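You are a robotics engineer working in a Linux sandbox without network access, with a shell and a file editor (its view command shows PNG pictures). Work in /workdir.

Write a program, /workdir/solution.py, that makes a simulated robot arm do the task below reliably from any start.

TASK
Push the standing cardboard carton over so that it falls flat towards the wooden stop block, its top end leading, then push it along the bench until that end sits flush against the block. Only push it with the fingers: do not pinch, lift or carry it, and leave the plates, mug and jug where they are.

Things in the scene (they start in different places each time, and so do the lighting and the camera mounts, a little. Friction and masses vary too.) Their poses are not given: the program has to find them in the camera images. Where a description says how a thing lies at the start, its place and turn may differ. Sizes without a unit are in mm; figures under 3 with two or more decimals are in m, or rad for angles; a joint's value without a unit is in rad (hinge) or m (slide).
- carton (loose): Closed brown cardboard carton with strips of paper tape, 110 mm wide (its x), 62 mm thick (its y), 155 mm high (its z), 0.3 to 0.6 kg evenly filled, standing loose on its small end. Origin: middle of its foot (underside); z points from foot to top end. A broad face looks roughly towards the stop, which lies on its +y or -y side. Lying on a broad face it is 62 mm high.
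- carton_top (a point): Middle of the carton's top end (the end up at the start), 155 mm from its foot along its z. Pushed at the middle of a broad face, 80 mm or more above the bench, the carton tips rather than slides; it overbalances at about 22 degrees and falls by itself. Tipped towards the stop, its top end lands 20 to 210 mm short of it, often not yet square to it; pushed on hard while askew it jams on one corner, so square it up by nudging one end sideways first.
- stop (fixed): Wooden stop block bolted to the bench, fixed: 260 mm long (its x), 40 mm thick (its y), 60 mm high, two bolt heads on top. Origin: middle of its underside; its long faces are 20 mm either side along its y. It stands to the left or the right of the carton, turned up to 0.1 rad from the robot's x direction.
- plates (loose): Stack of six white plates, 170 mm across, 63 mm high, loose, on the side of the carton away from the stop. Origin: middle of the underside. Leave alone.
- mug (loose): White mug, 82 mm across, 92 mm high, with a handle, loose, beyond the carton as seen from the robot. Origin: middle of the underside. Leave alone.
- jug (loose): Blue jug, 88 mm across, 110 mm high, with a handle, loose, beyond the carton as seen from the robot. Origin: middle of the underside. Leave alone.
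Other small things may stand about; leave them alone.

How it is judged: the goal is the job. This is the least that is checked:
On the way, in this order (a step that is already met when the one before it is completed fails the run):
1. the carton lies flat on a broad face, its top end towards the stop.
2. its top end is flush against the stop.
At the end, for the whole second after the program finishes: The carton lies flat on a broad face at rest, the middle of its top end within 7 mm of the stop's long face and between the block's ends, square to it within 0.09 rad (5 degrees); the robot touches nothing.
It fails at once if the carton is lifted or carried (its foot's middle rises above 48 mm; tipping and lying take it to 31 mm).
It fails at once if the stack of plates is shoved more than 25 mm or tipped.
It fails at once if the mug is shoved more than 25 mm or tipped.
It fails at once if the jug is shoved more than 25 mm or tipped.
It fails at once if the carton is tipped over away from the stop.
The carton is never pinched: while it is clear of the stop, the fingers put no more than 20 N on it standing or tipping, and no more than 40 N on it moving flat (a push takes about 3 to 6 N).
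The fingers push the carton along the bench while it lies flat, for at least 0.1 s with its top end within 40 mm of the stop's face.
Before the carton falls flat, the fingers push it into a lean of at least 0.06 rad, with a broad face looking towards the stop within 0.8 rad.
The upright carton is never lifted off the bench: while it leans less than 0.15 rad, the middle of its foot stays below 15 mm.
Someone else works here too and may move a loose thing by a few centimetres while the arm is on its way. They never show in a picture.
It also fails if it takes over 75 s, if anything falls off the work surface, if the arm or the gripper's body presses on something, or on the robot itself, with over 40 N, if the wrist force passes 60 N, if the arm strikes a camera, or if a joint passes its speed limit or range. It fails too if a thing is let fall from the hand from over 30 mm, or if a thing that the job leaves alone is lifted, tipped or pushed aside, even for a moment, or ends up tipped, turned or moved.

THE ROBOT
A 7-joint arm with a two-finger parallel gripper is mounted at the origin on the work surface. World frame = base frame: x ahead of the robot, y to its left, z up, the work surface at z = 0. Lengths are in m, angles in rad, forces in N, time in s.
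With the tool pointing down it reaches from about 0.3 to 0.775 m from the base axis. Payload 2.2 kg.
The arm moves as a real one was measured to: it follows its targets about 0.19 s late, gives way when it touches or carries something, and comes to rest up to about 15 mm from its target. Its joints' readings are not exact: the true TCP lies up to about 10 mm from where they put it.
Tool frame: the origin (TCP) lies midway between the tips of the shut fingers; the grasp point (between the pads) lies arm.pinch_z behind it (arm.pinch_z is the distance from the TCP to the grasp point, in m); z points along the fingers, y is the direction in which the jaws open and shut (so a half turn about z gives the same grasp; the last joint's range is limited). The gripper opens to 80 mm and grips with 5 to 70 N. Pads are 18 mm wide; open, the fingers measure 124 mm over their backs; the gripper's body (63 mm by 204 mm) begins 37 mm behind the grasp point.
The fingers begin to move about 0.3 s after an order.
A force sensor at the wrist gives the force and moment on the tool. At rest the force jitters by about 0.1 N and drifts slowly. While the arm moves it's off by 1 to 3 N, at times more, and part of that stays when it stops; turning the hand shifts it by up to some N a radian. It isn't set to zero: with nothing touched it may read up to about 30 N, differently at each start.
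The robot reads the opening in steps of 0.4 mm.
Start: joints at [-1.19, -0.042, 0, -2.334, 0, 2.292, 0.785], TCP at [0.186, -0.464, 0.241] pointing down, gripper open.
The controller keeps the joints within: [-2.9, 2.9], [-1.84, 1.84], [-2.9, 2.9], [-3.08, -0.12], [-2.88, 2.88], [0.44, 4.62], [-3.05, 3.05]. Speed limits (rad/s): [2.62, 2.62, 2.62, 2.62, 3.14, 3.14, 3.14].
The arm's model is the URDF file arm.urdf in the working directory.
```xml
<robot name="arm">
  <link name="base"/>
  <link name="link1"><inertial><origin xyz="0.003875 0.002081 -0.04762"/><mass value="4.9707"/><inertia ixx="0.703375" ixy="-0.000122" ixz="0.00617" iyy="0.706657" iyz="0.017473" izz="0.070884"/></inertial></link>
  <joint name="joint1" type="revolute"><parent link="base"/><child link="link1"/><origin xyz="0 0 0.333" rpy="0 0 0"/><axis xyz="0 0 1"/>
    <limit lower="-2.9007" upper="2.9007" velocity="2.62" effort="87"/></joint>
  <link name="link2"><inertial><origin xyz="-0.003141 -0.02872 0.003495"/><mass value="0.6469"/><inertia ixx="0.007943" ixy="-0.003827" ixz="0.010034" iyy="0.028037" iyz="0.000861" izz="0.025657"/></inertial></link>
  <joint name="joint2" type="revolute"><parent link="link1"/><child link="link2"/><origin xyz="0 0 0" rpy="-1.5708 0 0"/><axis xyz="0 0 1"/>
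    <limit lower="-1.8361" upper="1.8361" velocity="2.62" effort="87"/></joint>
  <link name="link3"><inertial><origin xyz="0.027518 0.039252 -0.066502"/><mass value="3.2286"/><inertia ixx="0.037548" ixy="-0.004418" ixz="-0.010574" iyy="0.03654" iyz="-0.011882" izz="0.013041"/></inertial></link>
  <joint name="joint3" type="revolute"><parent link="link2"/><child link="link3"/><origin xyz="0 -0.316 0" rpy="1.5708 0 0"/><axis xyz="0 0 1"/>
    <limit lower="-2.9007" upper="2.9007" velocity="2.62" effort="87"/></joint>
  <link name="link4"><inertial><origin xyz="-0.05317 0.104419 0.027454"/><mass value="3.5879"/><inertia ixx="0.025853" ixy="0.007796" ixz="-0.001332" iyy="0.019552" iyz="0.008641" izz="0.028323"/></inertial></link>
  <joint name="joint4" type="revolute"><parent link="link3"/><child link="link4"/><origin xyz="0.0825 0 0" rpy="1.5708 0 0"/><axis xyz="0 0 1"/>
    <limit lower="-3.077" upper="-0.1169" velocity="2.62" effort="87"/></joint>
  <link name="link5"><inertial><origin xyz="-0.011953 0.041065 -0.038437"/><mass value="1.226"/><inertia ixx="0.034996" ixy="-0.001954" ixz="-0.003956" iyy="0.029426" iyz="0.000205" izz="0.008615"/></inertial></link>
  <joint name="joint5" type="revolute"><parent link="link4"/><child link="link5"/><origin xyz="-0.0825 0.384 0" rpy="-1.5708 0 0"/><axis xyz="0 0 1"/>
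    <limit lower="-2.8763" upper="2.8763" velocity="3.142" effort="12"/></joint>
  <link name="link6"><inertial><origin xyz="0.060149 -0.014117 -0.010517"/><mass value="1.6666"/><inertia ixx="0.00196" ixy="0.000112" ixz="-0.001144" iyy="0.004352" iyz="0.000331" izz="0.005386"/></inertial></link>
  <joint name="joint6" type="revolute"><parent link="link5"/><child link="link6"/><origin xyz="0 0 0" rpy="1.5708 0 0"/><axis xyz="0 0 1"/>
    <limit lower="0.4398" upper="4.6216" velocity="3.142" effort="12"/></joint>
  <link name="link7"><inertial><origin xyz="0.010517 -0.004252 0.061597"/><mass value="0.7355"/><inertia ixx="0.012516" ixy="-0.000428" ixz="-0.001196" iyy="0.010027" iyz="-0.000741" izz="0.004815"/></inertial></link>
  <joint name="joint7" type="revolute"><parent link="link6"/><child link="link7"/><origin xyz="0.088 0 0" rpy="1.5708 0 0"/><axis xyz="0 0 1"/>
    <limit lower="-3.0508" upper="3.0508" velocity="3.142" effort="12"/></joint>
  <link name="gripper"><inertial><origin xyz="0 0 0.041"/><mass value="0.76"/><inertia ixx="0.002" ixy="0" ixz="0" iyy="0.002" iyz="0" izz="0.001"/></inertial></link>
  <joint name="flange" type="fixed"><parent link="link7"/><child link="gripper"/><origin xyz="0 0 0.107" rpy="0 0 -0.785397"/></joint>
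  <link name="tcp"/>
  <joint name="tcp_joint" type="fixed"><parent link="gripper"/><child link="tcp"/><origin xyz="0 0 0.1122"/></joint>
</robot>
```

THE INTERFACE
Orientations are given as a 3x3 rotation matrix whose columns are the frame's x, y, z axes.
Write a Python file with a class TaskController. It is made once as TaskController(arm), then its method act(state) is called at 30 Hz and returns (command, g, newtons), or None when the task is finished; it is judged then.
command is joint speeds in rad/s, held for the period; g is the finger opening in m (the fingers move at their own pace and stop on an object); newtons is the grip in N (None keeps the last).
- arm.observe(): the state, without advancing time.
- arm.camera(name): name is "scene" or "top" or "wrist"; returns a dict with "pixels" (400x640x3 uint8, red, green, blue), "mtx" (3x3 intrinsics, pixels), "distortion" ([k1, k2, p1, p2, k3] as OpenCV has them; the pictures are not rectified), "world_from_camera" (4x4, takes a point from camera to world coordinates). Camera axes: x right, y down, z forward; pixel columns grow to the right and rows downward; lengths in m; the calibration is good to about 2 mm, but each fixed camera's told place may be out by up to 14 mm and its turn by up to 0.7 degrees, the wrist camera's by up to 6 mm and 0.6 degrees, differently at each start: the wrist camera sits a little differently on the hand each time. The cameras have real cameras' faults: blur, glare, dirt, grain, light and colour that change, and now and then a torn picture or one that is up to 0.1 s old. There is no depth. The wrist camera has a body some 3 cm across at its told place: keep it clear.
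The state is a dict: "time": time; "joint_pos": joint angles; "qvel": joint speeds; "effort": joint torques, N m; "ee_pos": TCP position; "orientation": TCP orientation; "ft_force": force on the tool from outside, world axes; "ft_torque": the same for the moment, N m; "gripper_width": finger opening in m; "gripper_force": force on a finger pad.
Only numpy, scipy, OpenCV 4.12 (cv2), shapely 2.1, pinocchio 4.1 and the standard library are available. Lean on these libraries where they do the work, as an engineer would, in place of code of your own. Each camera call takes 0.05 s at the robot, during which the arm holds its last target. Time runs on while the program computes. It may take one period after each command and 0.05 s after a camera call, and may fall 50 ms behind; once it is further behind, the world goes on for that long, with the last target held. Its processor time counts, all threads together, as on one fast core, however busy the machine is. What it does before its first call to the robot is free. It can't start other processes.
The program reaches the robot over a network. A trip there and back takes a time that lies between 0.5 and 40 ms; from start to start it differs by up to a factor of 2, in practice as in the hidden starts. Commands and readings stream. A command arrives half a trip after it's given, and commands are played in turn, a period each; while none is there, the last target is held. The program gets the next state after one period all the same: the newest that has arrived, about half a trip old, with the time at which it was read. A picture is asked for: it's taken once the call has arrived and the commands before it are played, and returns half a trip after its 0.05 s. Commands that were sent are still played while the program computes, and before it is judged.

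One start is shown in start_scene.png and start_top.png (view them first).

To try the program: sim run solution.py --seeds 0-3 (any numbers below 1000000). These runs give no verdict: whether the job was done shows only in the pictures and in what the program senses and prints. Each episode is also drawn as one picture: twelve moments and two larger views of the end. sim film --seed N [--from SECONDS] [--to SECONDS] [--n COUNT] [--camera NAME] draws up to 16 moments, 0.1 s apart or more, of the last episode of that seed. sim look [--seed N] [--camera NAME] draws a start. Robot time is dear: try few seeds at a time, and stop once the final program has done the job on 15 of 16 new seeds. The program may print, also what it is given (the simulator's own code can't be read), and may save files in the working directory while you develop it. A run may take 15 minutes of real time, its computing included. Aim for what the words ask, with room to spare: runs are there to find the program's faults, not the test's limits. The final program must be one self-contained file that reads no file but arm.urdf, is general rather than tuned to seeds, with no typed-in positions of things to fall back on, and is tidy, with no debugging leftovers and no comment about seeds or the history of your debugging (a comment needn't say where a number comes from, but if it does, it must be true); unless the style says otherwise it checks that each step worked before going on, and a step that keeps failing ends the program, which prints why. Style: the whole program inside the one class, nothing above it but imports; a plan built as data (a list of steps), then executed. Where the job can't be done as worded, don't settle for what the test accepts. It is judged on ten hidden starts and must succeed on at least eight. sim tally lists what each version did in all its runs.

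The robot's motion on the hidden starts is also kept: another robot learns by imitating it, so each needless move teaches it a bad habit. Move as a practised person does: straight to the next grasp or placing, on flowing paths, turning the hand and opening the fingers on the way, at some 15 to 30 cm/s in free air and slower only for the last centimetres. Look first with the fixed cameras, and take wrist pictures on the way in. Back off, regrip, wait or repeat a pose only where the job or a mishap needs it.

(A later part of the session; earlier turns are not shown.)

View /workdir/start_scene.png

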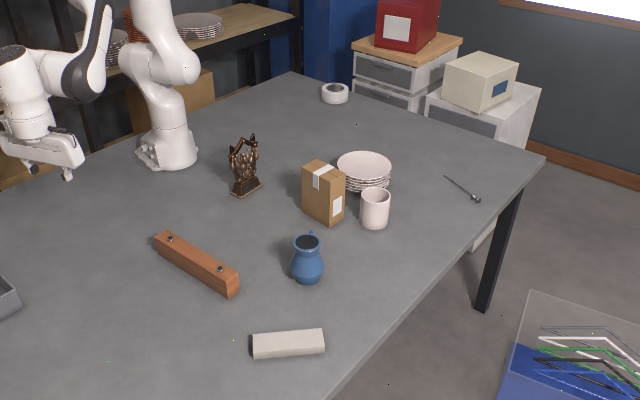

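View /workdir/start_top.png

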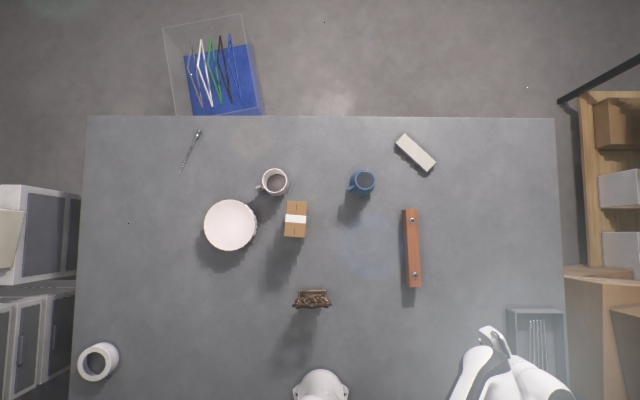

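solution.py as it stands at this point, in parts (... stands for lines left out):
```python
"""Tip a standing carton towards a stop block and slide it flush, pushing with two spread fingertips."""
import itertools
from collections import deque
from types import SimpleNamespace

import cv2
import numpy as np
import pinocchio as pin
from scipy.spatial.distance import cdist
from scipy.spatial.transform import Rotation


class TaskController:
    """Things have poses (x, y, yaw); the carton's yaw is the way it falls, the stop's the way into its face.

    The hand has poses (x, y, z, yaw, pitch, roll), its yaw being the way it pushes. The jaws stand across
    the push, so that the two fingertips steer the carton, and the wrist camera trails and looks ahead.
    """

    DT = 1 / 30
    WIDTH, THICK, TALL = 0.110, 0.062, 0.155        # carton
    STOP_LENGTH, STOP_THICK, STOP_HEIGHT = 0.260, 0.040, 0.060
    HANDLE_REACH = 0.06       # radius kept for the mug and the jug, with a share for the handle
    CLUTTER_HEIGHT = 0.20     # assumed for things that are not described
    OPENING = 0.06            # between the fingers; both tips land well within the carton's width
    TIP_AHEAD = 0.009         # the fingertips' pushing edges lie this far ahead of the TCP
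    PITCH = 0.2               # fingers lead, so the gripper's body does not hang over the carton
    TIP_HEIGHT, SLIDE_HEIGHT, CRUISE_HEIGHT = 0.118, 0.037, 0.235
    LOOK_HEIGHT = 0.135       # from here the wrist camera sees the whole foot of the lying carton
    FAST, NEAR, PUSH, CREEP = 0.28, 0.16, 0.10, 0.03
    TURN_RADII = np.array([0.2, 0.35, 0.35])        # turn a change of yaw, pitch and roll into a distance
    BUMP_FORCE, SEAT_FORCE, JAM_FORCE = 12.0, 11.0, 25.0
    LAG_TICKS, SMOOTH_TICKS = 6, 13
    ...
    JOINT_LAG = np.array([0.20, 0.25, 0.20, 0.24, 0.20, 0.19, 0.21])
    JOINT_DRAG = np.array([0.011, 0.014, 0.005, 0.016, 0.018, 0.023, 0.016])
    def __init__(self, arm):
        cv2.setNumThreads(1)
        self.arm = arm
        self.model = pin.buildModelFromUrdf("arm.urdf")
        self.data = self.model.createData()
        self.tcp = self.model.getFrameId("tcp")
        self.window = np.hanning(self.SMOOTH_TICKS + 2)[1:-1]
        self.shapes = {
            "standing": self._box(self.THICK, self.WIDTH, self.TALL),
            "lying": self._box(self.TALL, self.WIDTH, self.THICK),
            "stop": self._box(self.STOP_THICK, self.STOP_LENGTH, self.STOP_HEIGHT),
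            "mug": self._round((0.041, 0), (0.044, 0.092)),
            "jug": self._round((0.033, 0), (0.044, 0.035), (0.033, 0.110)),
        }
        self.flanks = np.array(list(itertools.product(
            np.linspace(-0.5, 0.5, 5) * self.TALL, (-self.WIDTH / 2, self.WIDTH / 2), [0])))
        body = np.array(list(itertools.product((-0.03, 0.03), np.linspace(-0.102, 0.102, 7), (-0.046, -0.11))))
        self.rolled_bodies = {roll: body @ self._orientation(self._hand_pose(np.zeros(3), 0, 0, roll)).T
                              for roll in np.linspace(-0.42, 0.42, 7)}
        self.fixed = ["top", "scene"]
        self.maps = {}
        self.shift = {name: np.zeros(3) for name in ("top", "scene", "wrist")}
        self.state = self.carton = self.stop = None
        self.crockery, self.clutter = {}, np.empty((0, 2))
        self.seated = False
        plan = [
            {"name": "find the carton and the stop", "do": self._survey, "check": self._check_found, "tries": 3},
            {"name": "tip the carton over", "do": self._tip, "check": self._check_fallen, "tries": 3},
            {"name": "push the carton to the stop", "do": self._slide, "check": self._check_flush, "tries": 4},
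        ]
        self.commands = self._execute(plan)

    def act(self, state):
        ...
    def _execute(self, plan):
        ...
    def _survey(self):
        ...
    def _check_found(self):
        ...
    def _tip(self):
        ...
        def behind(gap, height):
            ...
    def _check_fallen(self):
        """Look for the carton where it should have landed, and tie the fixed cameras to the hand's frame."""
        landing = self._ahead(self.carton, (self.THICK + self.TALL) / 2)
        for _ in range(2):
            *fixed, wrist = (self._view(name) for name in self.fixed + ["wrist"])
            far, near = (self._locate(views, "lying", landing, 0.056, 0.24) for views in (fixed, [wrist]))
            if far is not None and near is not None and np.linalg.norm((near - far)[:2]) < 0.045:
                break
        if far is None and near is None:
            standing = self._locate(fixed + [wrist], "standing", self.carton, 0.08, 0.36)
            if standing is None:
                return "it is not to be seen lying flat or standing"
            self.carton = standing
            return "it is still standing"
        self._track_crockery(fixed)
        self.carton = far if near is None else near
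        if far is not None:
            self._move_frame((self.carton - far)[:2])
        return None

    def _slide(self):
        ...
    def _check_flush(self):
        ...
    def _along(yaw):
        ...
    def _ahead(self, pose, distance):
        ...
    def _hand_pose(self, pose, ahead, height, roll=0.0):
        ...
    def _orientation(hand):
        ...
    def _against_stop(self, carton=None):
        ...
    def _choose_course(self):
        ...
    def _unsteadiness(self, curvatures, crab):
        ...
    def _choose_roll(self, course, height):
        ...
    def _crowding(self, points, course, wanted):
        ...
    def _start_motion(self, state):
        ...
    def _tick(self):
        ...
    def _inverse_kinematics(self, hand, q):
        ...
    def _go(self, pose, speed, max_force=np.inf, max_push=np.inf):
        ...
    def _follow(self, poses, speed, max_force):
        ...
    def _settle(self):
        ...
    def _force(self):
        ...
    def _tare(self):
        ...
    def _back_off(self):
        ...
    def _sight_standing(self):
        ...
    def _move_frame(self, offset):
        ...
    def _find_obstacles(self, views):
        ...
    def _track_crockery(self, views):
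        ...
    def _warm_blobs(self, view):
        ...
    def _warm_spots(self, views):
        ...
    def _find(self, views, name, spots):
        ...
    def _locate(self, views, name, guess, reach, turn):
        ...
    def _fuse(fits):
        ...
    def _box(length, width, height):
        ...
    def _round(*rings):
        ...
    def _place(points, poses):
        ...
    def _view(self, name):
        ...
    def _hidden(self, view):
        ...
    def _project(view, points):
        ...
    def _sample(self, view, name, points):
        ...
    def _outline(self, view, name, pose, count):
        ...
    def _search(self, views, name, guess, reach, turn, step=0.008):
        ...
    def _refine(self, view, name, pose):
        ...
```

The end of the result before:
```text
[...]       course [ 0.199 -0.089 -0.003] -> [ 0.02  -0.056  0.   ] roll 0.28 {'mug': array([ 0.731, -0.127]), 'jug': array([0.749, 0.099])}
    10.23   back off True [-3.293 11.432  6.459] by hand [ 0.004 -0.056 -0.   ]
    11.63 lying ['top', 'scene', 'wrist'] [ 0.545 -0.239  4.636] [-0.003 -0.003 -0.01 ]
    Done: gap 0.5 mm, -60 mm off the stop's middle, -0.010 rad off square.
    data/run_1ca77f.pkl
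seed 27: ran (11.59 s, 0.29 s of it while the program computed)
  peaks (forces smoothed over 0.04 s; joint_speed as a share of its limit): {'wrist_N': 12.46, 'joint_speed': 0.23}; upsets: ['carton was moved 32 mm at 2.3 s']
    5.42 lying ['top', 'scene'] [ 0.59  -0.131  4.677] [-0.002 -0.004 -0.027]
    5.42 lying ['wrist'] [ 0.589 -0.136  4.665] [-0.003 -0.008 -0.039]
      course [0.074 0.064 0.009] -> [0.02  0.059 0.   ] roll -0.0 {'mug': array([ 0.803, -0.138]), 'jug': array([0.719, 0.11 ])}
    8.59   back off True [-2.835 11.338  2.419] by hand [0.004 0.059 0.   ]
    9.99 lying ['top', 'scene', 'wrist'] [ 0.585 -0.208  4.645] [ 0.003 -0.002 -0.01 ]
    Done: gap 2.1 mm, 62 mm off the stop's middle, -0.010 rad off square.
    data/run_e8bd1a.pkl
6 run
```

```bash
cd /workdir; python - <<'E'
s=open('solution.py').read()
def rep(a,b):
    global s
    assert s.count(a)==1,a
    s=s.replace(a,b)
def between(a,b,new):
    global s
    i=s.index(a); j=s.index(b,i); s=s[:i]+new+s[j:]
s=s[s.index("import itertools"):]
between('    """Things have poses',"    DT =",'''    """Tips a standing carton towards a stop block and slides it flush, pushing with two spread fingertips.

    Things have poses (x, y, yaw); the carton's yaw is the way it falls, the stop's the way into its face.
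    The hand has poses (x, y, z, yaw, pitch, roll), its yaw being the way it pushes. The jaws stand across
    the push, so that the two fingertips steer the carton, and the wrist camera trails and looks ahead.
    """

''')
rep('''            if far is not None and near is not None and np.linalg.norm((near - far)[:2]) < 0.045:
                break
''','''            agree = far is not None and near is not None and np.linalg.norm((near - far)[:2]) < 0.045
            if agree:
                break
''')
rep('''        if far is not None:
            self._move_frame((self.carton - far)[:2])''','''        if agree:
            self._move_frame((near - far)[:2])''')
rep("for roll in np.linspace(-0.42, 0.42, 7)}","for roll in 0.14 * np.arange(-3, 4)}")
open('solution.py','w').write(s)
E
cat > dev/fault.py <<'E'

_B2 = TaskController
class TaskController(_B2):
    n1=n2=0
    def _follow(s, poses, speed, max_force):
        if len(poses)==5:
            s.n1+=1
            if s.n1==1: poses=poses[:2]
        return (yield from super()._follow(poses,speed,max_force))
    def _choose_course(s):
        c,r=super()._choose_course(); s.n2+=1
        if s.n2==1: c=c[:5].copy(); c[:,2]+=np.linspace(0,.3,5); s.SEAT_FORCE=-9
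        else: s.SEAT_FORCE=11
        return c,r
E
cat solution.py dev/wrap.py dev/fault.py > dev/dbgf.py; sim run dev/dbgf.py --seeds 10,17; awk 'length>120' solution.py; cat solution.py
```

```text
seed 10: ran (9.5 s, 0.27 s of it while the program computed)
  peaks (forces smoothed over 0.04 s; joint_speed as a share of its limit): {'wrist_N': 2.63, 'joint_speed': 0.2}
  printed:
    3.02 standing ['wrist'] [ 0.542 -0.066  4.608] [-0.001 -0.021  0.014]
    3.62 standing ['wrist'] [ 0.543 -0.065  4.607] [ 0.001  0.001 -0.002]
    4.62 lying ['top', 'scene'] None 
    4.62 lying ['wrist'] None 
    4.62 lying ['top', 'scene'] [ 0.542 -0.099  4.556] [ 0.01   0.074 -0.051]
    4.62 lying ['wrist'] [ 0.53  -0.176  4.573] [-0.002 -0.003 -0.034]
      course [ 0.022  0.006 -0.204] -> [0.004 0.004 0.   ] roll 0.0 {'mug': array([ 0.731, -0.094]), 'jug': array([0.737, 0.132])}
    6.62   back off True [ 0.513  0.414 -0.814] by hand [0.019 0.056 0.198]
    7.89 lying ['top', 'scene', 'wrist'] [ 0.527 -0.19   4.75 ] [-0.022 -0.012 -0.225]
    Done: gap 6.6 mm, 16 mm off the stop's middle, -0.027 rad off square.
    data/run_126786.pkl
seed 17: ran (18.0 s, 0.24 s of it while the program computed)
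  peaks (forces smoothed over 0.04 s; joint_speed as a share of its limit): {'wrist_N': 12.7, 'joint_speed': 0.27}
  printed:
    2.32 standing ['wrist'] [ 0.548 -0.076  1.411] [ 0.008 -0.012 -0.003]
    2.88 standing ['wrist'] [ 0.548 -0.076  1.415] [0.    0.    0.004]
    3.92 lying ['top', 'scene'] None 
    3.92 lying ['wrist'] None 
    3.92 lying ['top', 'scene'] None 
    3.92 lying ['wrist'] None 
    3.92 standing ['top', 'scene', 'wrist'] [ 0.544 -0.046  1.43 ] [-0.004  0.029  0.014]
    Could not tip the carton over: it is still standing.
    5.34 standing ['wrist'] [ 0.549 -0.073  1.414] [ 0.004 -0.027 -0.016]
    5.91 standing ['wrist'] [ 0.549 -0.076  1.414] [ 0.    -0.003  0.   ]
    7.58 lying ['top', 'scene'] [0.557 0.048 1.424] [-0.009  0.017  0.01 ]
    7.58 lying ['wrist'] [0.566 0.037 1.429] [0.001 0.006 0.015]
      course [ 0.195 -0.002 -0.164] -> [ 0.02  -0.001  0.   ] roll -0.14 {'mug': array([ 0.777, -0.099]), 'jug': array([0.759, 0.073])}
    9.60   back off True [-0.332 -3.065  2.587] by hand [0.142 0.03  0.218]
    10.93 lying ['top', 'scene', 'wrist'] [0.571 0.104 1.73 ] [ 0.008  0.013 -0.081]
    Could not push the carton to the stop: it is 0.14 rad askew.
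      course [0.128 0.015 0.138] -> [0.02  0.022 0.   ] roll -0.14 {'mug': array([ 0.777, -0.099]), 'jug': array([0.759, 0.073])}
    14.96   back off True [  2.172 -11.149  -2.584] by hand [-0.002  0.021 -0.   ]
    16.39 lying ['top', 'scene', 'wrist'] [0.554 0.229 1.575] [ 0.003 -0.003 -0.017]
    Done: gap 1.6 mm, 17 mm off the stop's middle, -0.017 rad off square.
    data/run_289b5a.pkl
seed 10 drawn, picture: /workdir/pics/film_58_10.png
seed 17 drawn, picture: /workdir/pics/film_58_17.png
2 run
        things = [(pose[None, :2], self.HANDLE_REACH, self.shapes[name][:, 2].max()) for name, pose in self.crockery.items()]
        """A rectified picture as maps of warmth (red over blue) and whiteness (over the bench's), the robot blanked out."""
import itertools
from collections import deque
from types import SimpleNamespace

import cv2
import numpy as np
import pinocchio as pin
from scipy.spatial.distance import cdist
from scipy.spatial.transform import Rotation


class TaskController:
    """Tips a standing carton towards a stop block and slides it flush, pushing with two spread fingertips.

    Things have poses (x, y, yaw); the carton's yaw is the way it falls, the stop's the way into its face.
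    The hand has poses (x, y, z, yaw, pitch, roll), its yaw being the way it pushes. The jaws stand across
    the push, so that the two fingertips steer the carton, and the wrist camera trails and looks ahead.
    """

    DT = 1 / 30
    WIDTH, THICK, TALL = 0.110, 0.062, 0.155        # carton
    STOP_LENGTH, STOP_THICK, STOP_HEIGHT = 0.260, 0.040, 0.060
    HANDLE_REACH = 0.06       # radius kept for the mug and the jug, with a share for the handle
    CLUTTER_HEIGHT = 0.20     # assumed for things that are not described

    OPENING = 0.06            # between the fingers; both tips land well within the carton's width
    TIP_AHEAD = 0.009         # the fingertips' pushing edges lie this far ahead of the TCP
    PITCH = 0.2               # fingers lead, so the gripper's body does not hang over the carton
    TIP_HEIGHT, SLIDE_HEIGHT, CRUISE_HEIGHT = 0.118, 0.037, 0.235
    LOOK_HEIGHT = 0.135       # from here the wrist camera sees the whole foot of the lying carton
    FAST, NEAR, PUSH, CREEP = 0.28, 0.16, 0.10, 0.03
    TURN_RADII = np.array([0.2, 0.35, 0.35])        # turn a change of yaw, pitch and roll into a distance
    BUMP_FORCE, SEAT_FORCE, JAM_FORCE = 12.0, 11.0, 25.0
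    LAG_TICKS, SMOOTH_TICKS = 6, 13
    # Roughly how late each joint follows (s), and how far friction holds it back (rad).
    JOINT_LAG = np.array([0.20, 0.25, 0.20, 0.24, 0.20, 0.19, 0.21])
    JOINT_DRAG = np.array([0.011, 0.014, 0.005, 0.016, 0.018, 0.023, 0.016])

    def __init__(self, arm):
        cv2.setNumThreads(1)
        self.arm = arm
        self.model = pin.buildModelFromUrdf("arm.urdf")
        self.data = self.model.createData()
        self.tcp = self.model.getFrameId("tcp")
        self.window = np.hanning(self.SMOOTH_TICKS + 2)[1:-1]
        self.shapes = {
            "standing": self._box(self.THICK, self.WIDTH, self.TALL),
            "lying": self._box(self.TALL, self.WIDTH, self.THICK),
            "stop": self._box(self.STOP_THICK, self.STOP_LENGTH, self.STOP_HEIGHT),
            "mug": self._round((0.041, 0), (0.044, 0.092)),
            "jug": self._round((0.033, 0), (0.044, 0.035), (0.033, 0.110)),
        }
        self.flanks = np.array(list(itertools.product(
            np.linspace(-0.5, 0.5, 5) * self.TALL, (-self.WIDTH / 2, self.WIDTH / 2), [0])))
        body = np.array(list(itertools.product((-0.03, 0.03), np.linspace(-0.102, 0.102, 7), (-0.046, -0.11))))
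        self.rolled_bodies = {roll: body @ self._orientation(self._hand_pose(np.zeros(3), 0, 0, roll)).T
                              for roll in 0.14 * np.arange(-3, 4)}
        self.fixed = ["top", "scene"]
        self.maps = {}
        self.shift = {name: np.zeros(3) for name in ("top", "scene", "wrist")}
        self.state = self.carton = self.stop = None
        self.crockery, self.clutter = {}, np.empty((0, 2))
        self.seated = False
        plan = [
            {"name": "find the carton and the stop", "do": self._survey, "check": self._check_found, "tries": 3},
            {"name": "tip the carton over", "do": self._tip, "check": self._check_fallen, "tries": 3},
            {"name": "push the carton to the stop", "do": self._slide, "check": self._check_flush, "tries": 4},
        ]
        self.commands = self._execute(plan)

    def act(self, state):
        if self.state is None:
            self._start_motion(state)
        self.state = state
        self.forces.append(np.array(state["ft_force"]))
        return next(self.commands, None)

    def _execute(self, plan):
        """Run each step until its check has no complaint; give up on one that keeps failing."""
        for step in plan:
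            for _ in range(step["tries"]):
                yield from step["do"]()
                complaint = step["check"]()
                if complaint is None:
                    break
                print(f"Could not {step['name']}: {complaint}.")
            else:
                print(f"Giving up after {step['tries']} tries to {step['name']}.")
                return
        print("Done: gap %.1f mm, %.0f mm off the stop's middle, %.3f rad off square."
              % tuple(self._against_stop() * [1000, 1000, 1]))

    # ------------------------------------------------------------------ steps and their checks

    def _survey(self):
        """Find everything with the fixed cameras that show it, and make them agree on where the carton is."""
        yield self._tick()
        for _ in range(3):
            views = [self._view(name) for name in self.fixed]
            spots = self._warm_spots(views)
            sightings = zip(views, self._find(views, "standing", spots), self._find(views, "stop", spots))
            sightings = [(view, carton, stop) for view, carton, stop in sightings if carton.good and stop.good]
            if len(sightings) == len(views):
                break
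        if not sightings:
            return
        views, cartons, stops = zip(*sightings)
        self.fixed = [view.name for view in views]
        middle = np.mean([fit.pose[:2] for fit in cartons], axis=0)
        for view, carton, stop in sightings:
            correction = middle - carton.pose[:2]
            for place in (self.shift[view.name], view.eye, carton.pose, stop.pose):
                place[:2] += correction
        self.carton, self.stop = self._fuse(cartons), self._fuse(stops)
        way = self.stop[:2] - self.carton[:2]
        for pose in (self.carton, self.stop):
            pose[2] = (pose[2] + np.pi * (way @ self._along(pose[2]) < 0)) % (2 * np.pi)
        self._find_obstacles(views)

    def _check_found(self):
        return "they are not clear in the fixed cameras' pictures" if self.carton is None else None

    def _tip(self):
        """Swing in behind the carton, sight it on the way down, and push it past its balance."""
        def behind(gap, height):
            span = np.array([self._ahead(self.carton, distance) for distance in (-0.08, -0.02, 0.04)])
            _, roll = self._choose_roll(span, self.TIP_HEIGHT)
            return self._hand_pose(self.carton, -self.THICK / 2 - gap, height, roll)

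        if self.goal[2] < self.TALL + 0.04:
            yield from self._go(np.r_[self.goal[:2], self.TALL + 0.04, self.goal[3:]], self.NEAR)
        yield from self._go(behind(0.065, self.CRUISE_HEIGHT), self.FAST)
        self._tare()
        for legs in ([(0.055, 0.18)], [(0.045, self.TIP_HEIGHT + 0.005), (0.025, self.TIP_HEIGHT)]):
            bumped = yield from self._follow([behind(*leg) for leg in legs], self.NEAR, self.BUMP_FORCE)
            if bumped or not self._sight_standing():
                yield from self._back_off()
                return
        arc = [behind(self.TIP_AHEAD - self.THICK * (1 - np.cos(lean)) - self.TIP_HEIGHT * np.sin(lean),
                      self.THICK * np.sin(lean) + self.TIP_HEIGHT * np.cos(lean)) for lean in np.linspace(0, 0.62, 5)]
        if (yield from self._follow(arc, self.PUSH, self.BUMP_FORCE)):
            yield from self._back_off()
            return
        yield from self._go(behind(0.028 - self.THICK, self.LOOK_HEIGHT), self.NEAR)
        yield from self._settle()

    def _check_fallen(self):
        """Look for the carton where it should have landed, and tie the fixed cameras to the hand's frame."""
        landing = self._ahead(self.carton, (self.THICK + self.TALL) / 2)
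        for _ in range(2):
            *fixed, wrist = (self._view(name) for name in self.fixed + ["wrist"])
            far, near = (self._locate(views, "lying", landing, 0.056, 0.24) for views in (fixed, [wrist]))
            agree = far is not None and near is not None and np.linalg.norm((near - far)[:2]) < 0.045
            if agree:
                break
        if far is None and near is None:
            standing = self._locate(fixed + [wrist], "standing", self.carton, 0.08, 0.36)
            if standing is None:
                return "it is not to be seen lying flat or standing"
            self.carton = standing
            return "it is still standing"
        self._track_crockery(fixed)
        self.carton = far if near is None else near
        if agree:
            self._move_frame((near - far)[:2])
        return None

    def _slide(self):
        """Come down behind the carton's foot, steer it square, press it home and let go."""
        self.seated = False
        course, roll = self._choose_course()
        foot = -self.TALL / 2 - self.TIP_AHEAD
        self._tare()
        descent = [self._hand_pose(self.carton, foot - 0.025, z, roll) for z in (self.THICK + 0.025, self.SLIDE_HEIGHT)]
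        if (yield from self._follow(descent, self.NEAR, self.BUMP_FORCE)):
            yield from self._back_off()
            return
        self._tare()
        for pose in course:
            speed = self.PUSH if self._against_stop(pose)[0] > 0.012 else self.CREEP
            if (yield from self._go(self._hand_pose(pose, foot, self.SLIDE_HEIGHT, roll), speed, self.JAM_FORCE)):
                break
        else:
            beyond = self._hand_pose(course[-1], foot + 0.075, self.SLIDE_HEIGHT, roll)
            self.seated = yield from self._go(beyond, self.CREEP, self.JAM_FORCE, self.SEAT_FORCE)
        self.carton = self._ahead(np.r_[self.state["ee_pos"][:2], self.goal[3]], -foot)
        yield from self._back_off()

    def _check_flush(self):
        for reach, turn in ((0.04, 0.24), (0.12, 0.84)):
            views = [self._view(name) for name in self.fixed + ["wrist"]]
            carton = self._locate(views, "lying", self.carton, reach, turn)
            if carton is not None:
                break
        else:
            return "the carton is not to be seen"
        self.carton = carton
        gap, aside, askew = self._against_stop()
        if abs(askew) > 0.06:
            return f"it is {askew:.2f} rad askew"
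        if gap > (0.010 if self.seated else 0.003):
            return f"it is {gap * 1000:.0f} mm short"
        if abs(aside) > self.STOP_LENGTH / 2:
            return "it is beyond the end of the stop"
        return None

    # ------------------------------------------------------------------ geometry of the push

    @staticmethod
    def _along(yaw):
        return np.array([np.cos(yaw), np.sin(yaw)]).T

    def _ahead(self, pose, distance):
        return pose + np.r_[distance * self._along(pose[2]), 0]

    def _hand_pose(self, pose, ahead, height, roll=0.0):
        """The hand facing as a thing does, the given distance ahead of the thing's middle."""
        return np.r_[self._ahead(pose, ahead)[:2], height, pose[2], self.PITCH, roll]

    @staticmethod
    def _orientation(hand):
        return Rotation.from_euler("ZXY", hand[..., [3, 5, 4]] * [1, 1, -1]).as_matrix() * [-1, 1, -1]

    def _against_stop(self, carton=None):
        """The lying carton's top end: gap to the stop's face, offset along it, and angle off square."""
        carton = self.carton if carton is None else carton
        head = self._ahead(carton, self.TALL / 2)[:2] - self.stop[:2]
        return np.array([-head @ self._along(self.stop[2]) - self.STOP_THICK / 2,
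                         head @ self._along(self.stop[2] + np.pi / 2), carton[2] - self.stop[2]])

    def _choose_course(self):
        """Carton poses that end square to the stop, and a roll of the hand, that keep clear of everything.

        The carton turns about its top end, so the foot is swung sideways and no corner jams. A swerve and
        a slight crab shift it towards the stop's middle or away from obstacles.
        """
        gap, _, askew = self._against_stop()
< truncated lines 281-338 >
...T_DRAG * np.tanh(rate / 0.04)
        self.q_lead += 0.5 * (lead - self.q_lead)
        if np.linalg.norm(self._force()) < 5:
            # Trim out only such error as no lag within two periods of the usual one explains.
            due, now = np.array(self.q_wanted)[:5], self.state["joint_pos"]
            error = np.clip(now, due.min(axis=0), due.max(axis=0)) - now
            self.q_trim = np.clip(self.q_trim + 1.5 * self.DT * error, -0.025, 0.025)
        self.q_wanted.append(q)
        speeds = np.clip((q + self.q_lead + self.q_trim - self.q_sent) / self.DT, -1.8, 1.8)
        self.q_sent = self.q_sent + speeds * self.DT
        return speeds, self.OPENING, None

    def _inverse_kinematics(self, hand, q):
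        """Newton steps from q; the spare freedom keeps the elbow up and the last joint off its limit."""
        rotation = self._orientation(hand)
        drift = np.zeros(7)
        drift[2] = -0.05 * q[2]
        drift[6] = -0.1 * (q[6] - np.clip(q[6], -2.7, 2.7))
        for _ in range(3):
            jacobian = pin.computeFrameJacobian(self.model, self.data, q, self.tcp, pin.LOCAL_WORLD_ALIGNED)
            now = pin.updateFramePlacement(self.model, self.data, self.tcp)
            error = np.r_[hand[:3] - now.translation, pin.log3(rotation @ now.rotation.T)]
            step = jacobian.T @ np.linalg.solve(jacobian @ jacobian.T + 1e-4 * np.eye(6), error - jacobian @ drift)
            q = np.clip(q + step + drift, self.model.lowerPositionLimit + 0.08, self.model.upperPositionLimit - 0.08)
            drift = np.zeros(7)
        return q

    def _go(self, pose, speed, max_force=np.inf, max_push=np.inf):
        """Lead the goal to a pose without stopping there. Returns whether a force limit cut it short."""
        way = pose - self.goal
        length = max(np.linalg.norm(way[:3]), np.abs(way[3:] * self.TURN_RADII).max())
        ticks = max(round(length / speed / self.DT), 1)
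        for _ in range(ticks):
            force = self._force()
            if np.linalg.norm(force) > max_force or -force[:2] @ self._along(self.goal[3]) > max_push:
                return True
            self.goal = self.goal + way / ticks
            yield self._tick()
        return False

    def _follow(self, poses, speed, max_force):
        for pose in poses:
            if (yield from self._go(pose, speed, max_force)):
                return True
        return False

    def _settle(self):
        for _ in range(self.SMOOTH_TICKS):
            yield self._tick()

    def _force(self):
        return np.mean(self.forces, axis=0) - self.force_zero

    def _tare(self):
        self.force_zero = np.mean(self.forces, axis=0)

    def _back_off(self):
        """Stop leading on and draw the fingers straight back, so that they are free before they rise."""
        self.goal = np.average(self.trail, axis=0, weights=self.window)
        self.trail.extend([self.goal] * self.SMOOTH_TICKS)
        clear = np.r_[self.state["ee_pos"][:2] - 0.035 * self._along(self.goal[3]), self.goal[2:]]
        yield from self._go(clear, self.NEAR)
        yield from self._go(np.r_[clear[:2], max(clear[2], self.LOOK_HEIGHT), clear[3:]], self.NEAR)
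        yield from self._settle()

    # ------------------------------------------------------------------ finding things

    def _sight_standing(self):
        """Update the standing carton, which may have been moved, by the wrist camera or else the fixed ones."""
        for names in (["wrist"], self.fixed):
            pose = self._locate([self._view(name) for name in names], "standing", self.carton, 0.072, 0.36)
            if pose is not None:
                self.carton = pose
                return True
        return False

    def _move_frame(self, offset):
        """Shift the fixed cameras and all that was found with them."""
        for pose in (self.shift["top"], self.shift["scene"], self.stop, *self.crockery.values()):
            pose[:2] += offset
        self.clutter = self.clutter + offset

    def _find_obstacles(self, views):
        """The mug and the jug beyond the carton, and the outlines of other brown things on the bench."""
        tiles = [np.r_[self.carton[:2] + (x, y), 0] for x in (0.14, 0.27) for y in np.linspace(-0.26, 0.26, 5)]
        for name in ("mug", "jug"):
            found = [self._search(views, name, tile, 0.072, 0, 0.006) for tile in tiles]
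            self.crockery[name] = max(found, key=lambda result: result[1])[0]
        known = np.array([self.carton[:2], self.stop[:2], self.crockery["mug"][:2]])
        others = [rim[::3] for rim in self._warm_blobs(views[0]) if cdist([rim.mean(axis=0)], known).min() > 0.07]
        self.clutter = np.concatenate([np.empty((0, 2)), *others])

    def _track_crockery(self, views):
        for name, old in self.crockery.items():
            pose, score = self._search(views, name, old, 0.06, 0, 0.006)
            if score > 0.25:
                self.crockery[name] = pose

    def _warm_blobs(self, view):
        """Outlines of the brown patches within the arm's reach, as points 50 mm above the bench."""
        bench, brown = np.nanpercentile(view.warm[::4, ::4], [50, 99])
        warm = view.warm > bench + np.clip(0.3 * (brown - bench), 0.035, 0.1)
        mask = cv2.morphologyEx(warm.astype(np.uint8), cv2.MORPH_OPEN, np.ones((3, 3)))
        for contour in cv2.findContours(mask, cv2.RETR_EXTERNAL, cv2.CHAIN_APPROX_NONE)[0]:
            rays = np.linalg.solve(view.matrix, np.c_[contour[:, 0], np.ones(len(contour))].T).T
            rim = (view.eye + rays * (0.05 - view.eye[2]) / rays[:, 2:])[:, :2]
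            middle = rim.mean(axis=0)
            if 80 < cv2.contourArea(contour) < 8000 and middle[0] > 0.2 and np.hypot(*middle) < 0.9:
                yield rim

    def _warm_spots(self, views):
        spots = []
        for rim in itertools.chain(*map(self._warm_blobs, views)):
            if all(np.linalg.norm(rim.mean(axis=0) - spot[:2]) > 0.03 for spot in spots):
                spots.append(np.r_[rim.mean(axis=0), np.pi / 2])
        return spots

    def _find(self, views, name, spots):
        """Each view's own fit of a shape, at the spot where the views together like it best."""
        found = [[self._search([view], name, spot, 0.048, 0.48) for view in views] for spot in spots]
        if not found:
            return []
        best = max(found, key=lambda results: sum(score for _, score in results))
        return [self._refine(view, name, pose) for view, (pose, _) in zip(views, best)]

    def _locate(self, views, name, guess, reach, turn):
        """Pose of a shape near a guess, from the views that show it well; None if none does."""
        rough, _ = self._search(views, name, guess, reach, turn)
        fits = [fit for fit in (self._refine(view, name, rough) for view in views) if fit.good]
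        return self._fuse(fits) if fits else None

    @staticmethod
    def _fuse(fits):
        return np.linalg.solve(sum(fit.weight for fit in fits), sum(fit.weight @ fit.pose for fit in fits))

    # ------------------------------------------------------------------ fitting outlines to pictures

    @staticmethod
    def _box(length, width, height):
        return np.array(list(itertools.product((-length / 2, length / 2), (-width / 2, width / 2), (0, height))))

    @staticmethod
    def _round(*rings):
        angles = np.linspace(0, 2 * np.pi, 16, endpoint=False)
        return np.array([(radius * np.cos(a), radius * np.sin(a), z) for radius, z in rings for a in angles])

    @staticmethod
    def _place(points, poses):
        """Points of a thing in the world, for one pose or many."""
        x, y, yaw = np.moveaxis(poses[..., None], -2, 0)
        u, v, z = points.T
        cos, sin = np.cos(yaw), np.sin(yaw)
        return np.stack(np.broadcast_arrays(x + cos * u - sin * v, y + sin * u + cos * v, z), axis=-1)

    def _view(self, name):
        """A rectified picture as maps of warmth (red over blue) and whiteness (over the bench's), the robot blanked out."""
        shot = self.arm.camera(name)
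        mtx, frame = np.asarray(shot["mtx"]), np.asarray(shot["world_from_camera"])
        if name not in self.maps:
            self.maps[name] = cv2.initUndistortRectifyMap(
                mtx, np.asarray(shot["distortion"]), None, mtx, shot["pixels"].shape[1::-1], cv2.CV_16SC2)
        pixels = cv2.remap(shot["pixels"], *self.maps[name], cv2.INTER_LINEAR, borderMode=cv2.BORDER_REPLICATE)
        red, green, blue = cv2.split(cv2.GaussianBlur(pixels.astype(np.float32), (0, 0), 0.8))
        bench = cv2.resize(cv2.medianBlur(pixels[4::8, 4::8, 1].copy(), 15), green.shape[::-1])
        bright = np.clip((green + 10) / (bench + 10.0) - 1, 0, 0.2).astype(np.float32)
        white = cv2.morphologyEx(bright, cv2.MORPH_TOPHAT, np.ones((27, 27)))       # drops broad patches: the plates
        view = SimpleNamespace(name=name, eye=frame[:3, 3] + self.shift[name], matrix=mtx @ frame[:3, :3].T,
                               focal=mtx[0, 0], warm=(red - blue) / (red + blue + 20),
                               white=white)
        hidden = self._hidden(view) > 0
        view.warm[hidden] = view.white[hidden] = np.nan
        return view

    def _hidden(self, view):
        """Mask of the robot and, once it is found, of the stop, whose colour is much like the carton's."""
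        mask = np.zeros(view.warm.shape, np.uint8)
        solids = [] if self.stop is None else [self._place(self.shapes["stop"] * [1.3, 1.03, 1.05], self.stop)]
        if view.name == "wrist":
            mask[-50:] = 1
        else:
            pin.framesForwardKinematics(self.model, self.data, np.array(self.state["joint_pos"]))
            tool = self.data.oMf[self.tcp]
            parts = (self._box(0.04, 0.11, -0.05), self._box(0.08, 0.22, -0.1) - [0, 0, 0.04],
                     self._box(0.06, 0.11, -0.06) + [0.065, 0, -0.07])
            solids += [part @ tool.rotation.T + tool.translation for part in parts]
            joints = [self.data.oMi[i].translation for i in (2, 4, 6, 7)] + [tool.act(np.array([0, 0, -0.16]))]
            ball = self._round((0.045, -0.055), (0.07, 0), (0.045, 0.055))
            forearm = [self.data.oMi[5].act(np.array(point)) for point in ((0, 0, -0.26), (0, 0.07, 0))]
            solids += [np.r_[ball + a, ball + b] for a, b in (*itertools.pairwise(joints), forearm)]
        for solid in solids:
            if ((solid - view.eye) @ view.matrix[2]).min() > 0.02:
                cv2.fillConvexPoly(mask, cv2.convexHull(self._project(view, solid)).astype(np.int32), 1)
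        return mask

    @staticmethod
    def _project(view, points):
        image = (points - view.eye) @ view.matrix.T
        return (image[..., :2] / np.maximum(image[..., 2:], 1e-3)).astype(np.float32)

    def _sample(self, view, name, points):
        """The map in which the named thing outshines the bench, read at a 2D array of points; NaN if unseen."""
        image = view.white if name == "mug" else view.warm
        values = cv2.remap(image, self._project(view, points), None, cv2.INTER_LINEAR, borderValue=np.nan)
        return -values if name == "jug" else values

    def _outline(self, view, name, pose, count):
        """Points spread along a shape's silhouette, and their outward normals, in the world."""
        corners = self._place(self.shapes[name], pose)
        ring = corners[cv2.convexHull(self._project(view, corners), returnPoints=False)[:, 0]]
        edges = np.roll(ring, -1, axis=0) - ring
        normals = np.cross(edges, ring - view.eye)
        sizes = np.linalg.norm(normals, axis=1)
        normals *= (np.sign(np.sum(normals * (ring - corners.mean(axis=0)), axis=1)) / sizes)[:, None]
        ends = np.r_[0, np.cumsum(sizes)]
        edge, share = np.divmod(np.interp((np.arange(count) + 0.5) / count * ends[-1], ends, np.arange(len(ends))), 1)
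        edge = edge.astype(int)
        return ring[edge] + edges[edge] * (0.06 + 0.88 * share[:, None]), normals[edge]

    def _search(self, views, name, guess, reach, turn, step=0.008):
        """The pose on a grid round a guess with most contrast across the outline, and its score (up to 1)."""
        slides = np.arange(-reach, reach + step / 2, step)
        turns = np.linspace(-turn, turn, 2 * round(turn / 0.12) + 1)
        moves = np.stack(np.meshgrid(slides, slides, turns), axis=-1).reshape(-1, 3)
        middle = np.r_[guess[:2], 0]
        scores = 0
        for view in views:
            points, normals = self._outline(view, name, guess, 40)
            probes = np.r_[points - 0.8 * step * normals, points + 0.8 * step * normals] - middle
            inside, outside = np.hsplit(self._sample(view, name, self._place(probes, middle + moves)), 2)
            scores = scores + np.nan_to_num(np.tanh((inside - outside) / 0.1)).mean(axis=1) / len(views)
        return guess + moves[scores.argmax()], scores.max()

    def _refine(self, view, name, pose):
        """Robust fit of the outline to the picture's edges, allowing for blur and the wrist's unsure height."""
        pixel = np.linalg.norm(view.eye - np.r_[pose[:2], 0.05]) / view.focal
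        noise = max(0.5 * pixel, 0.0007)
        prior = np.diag(np.array([0.03, 0.03, 0.2, 0.006 if view.name == "wrist" else 1e-4, noise]) ** -2.0)
        for span in (0.014, 0.010, 0.008, 0.008):
            points, normals = self._outline(view, name, pose, 120)
            across = np.linspace(-1, 1, 25) * max(span, 4 * pixel)
            profiles = self._sample(view, name, points[:, None] + across[:, None] * normals[:, None])
            seen = np.isfinite(profiles).all(axis=1)
            profiles[~seen] = 0
            drops = profiles[:, :-4] - profiles[:, 4:]
            peaks = np.maximum(drops - 0.5 * drops.max(axis=1, keepdims=True), 0) + 1e-9
            offsets = peaks @ across[2:-2] / peaks.sum(axis=1)
            contrast = profiles[:, :4].mean(axis=1) - profiles[:, -4:].mean(axis=1)
            sharp = contrast > max(0.025, 0.3 * np.percentile(contrast, 90))
            jacobian = np.c_[normals[:, :2], np.cross(points - np.r_[pose[:2], 0], normals)[:, 2],
                             normals[:, 2], np.ones(len(points))]
            change = np.zeros(5)
            for scale in (6, 3, 2, 2):
                weights = sharp / (2 * noise * (1 + ((offsets - jacobian @ change) / (scale * noise)) ** 2)) ** 2
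                information = jacobian.T @ (jacobian * weights[:, None]) + prior
                change = np.linalg.solve(information, jacobian.T @ (weights * offsets))
            pose = pose + change[:3]
        matched = sharp & (np.abs(offsets - jacobian @ change) < 2.5 * noise)
        spread = np.linalg.inv(information)[:3, :3]
        mounting = np.diag([0.007, 0.007, 0.012] if view.name == "scene" else [0.002, 0.002, 0.008]) ** 2
        good = matched.sum() > max(20, 0.6 * seen.sum()) and np.trace(spread[:2, :2]) < 0.008 ** 2
        return SimpleNamespace(pose=pose, weight=np.linalg.inv(spread + mounting), good=good)
```

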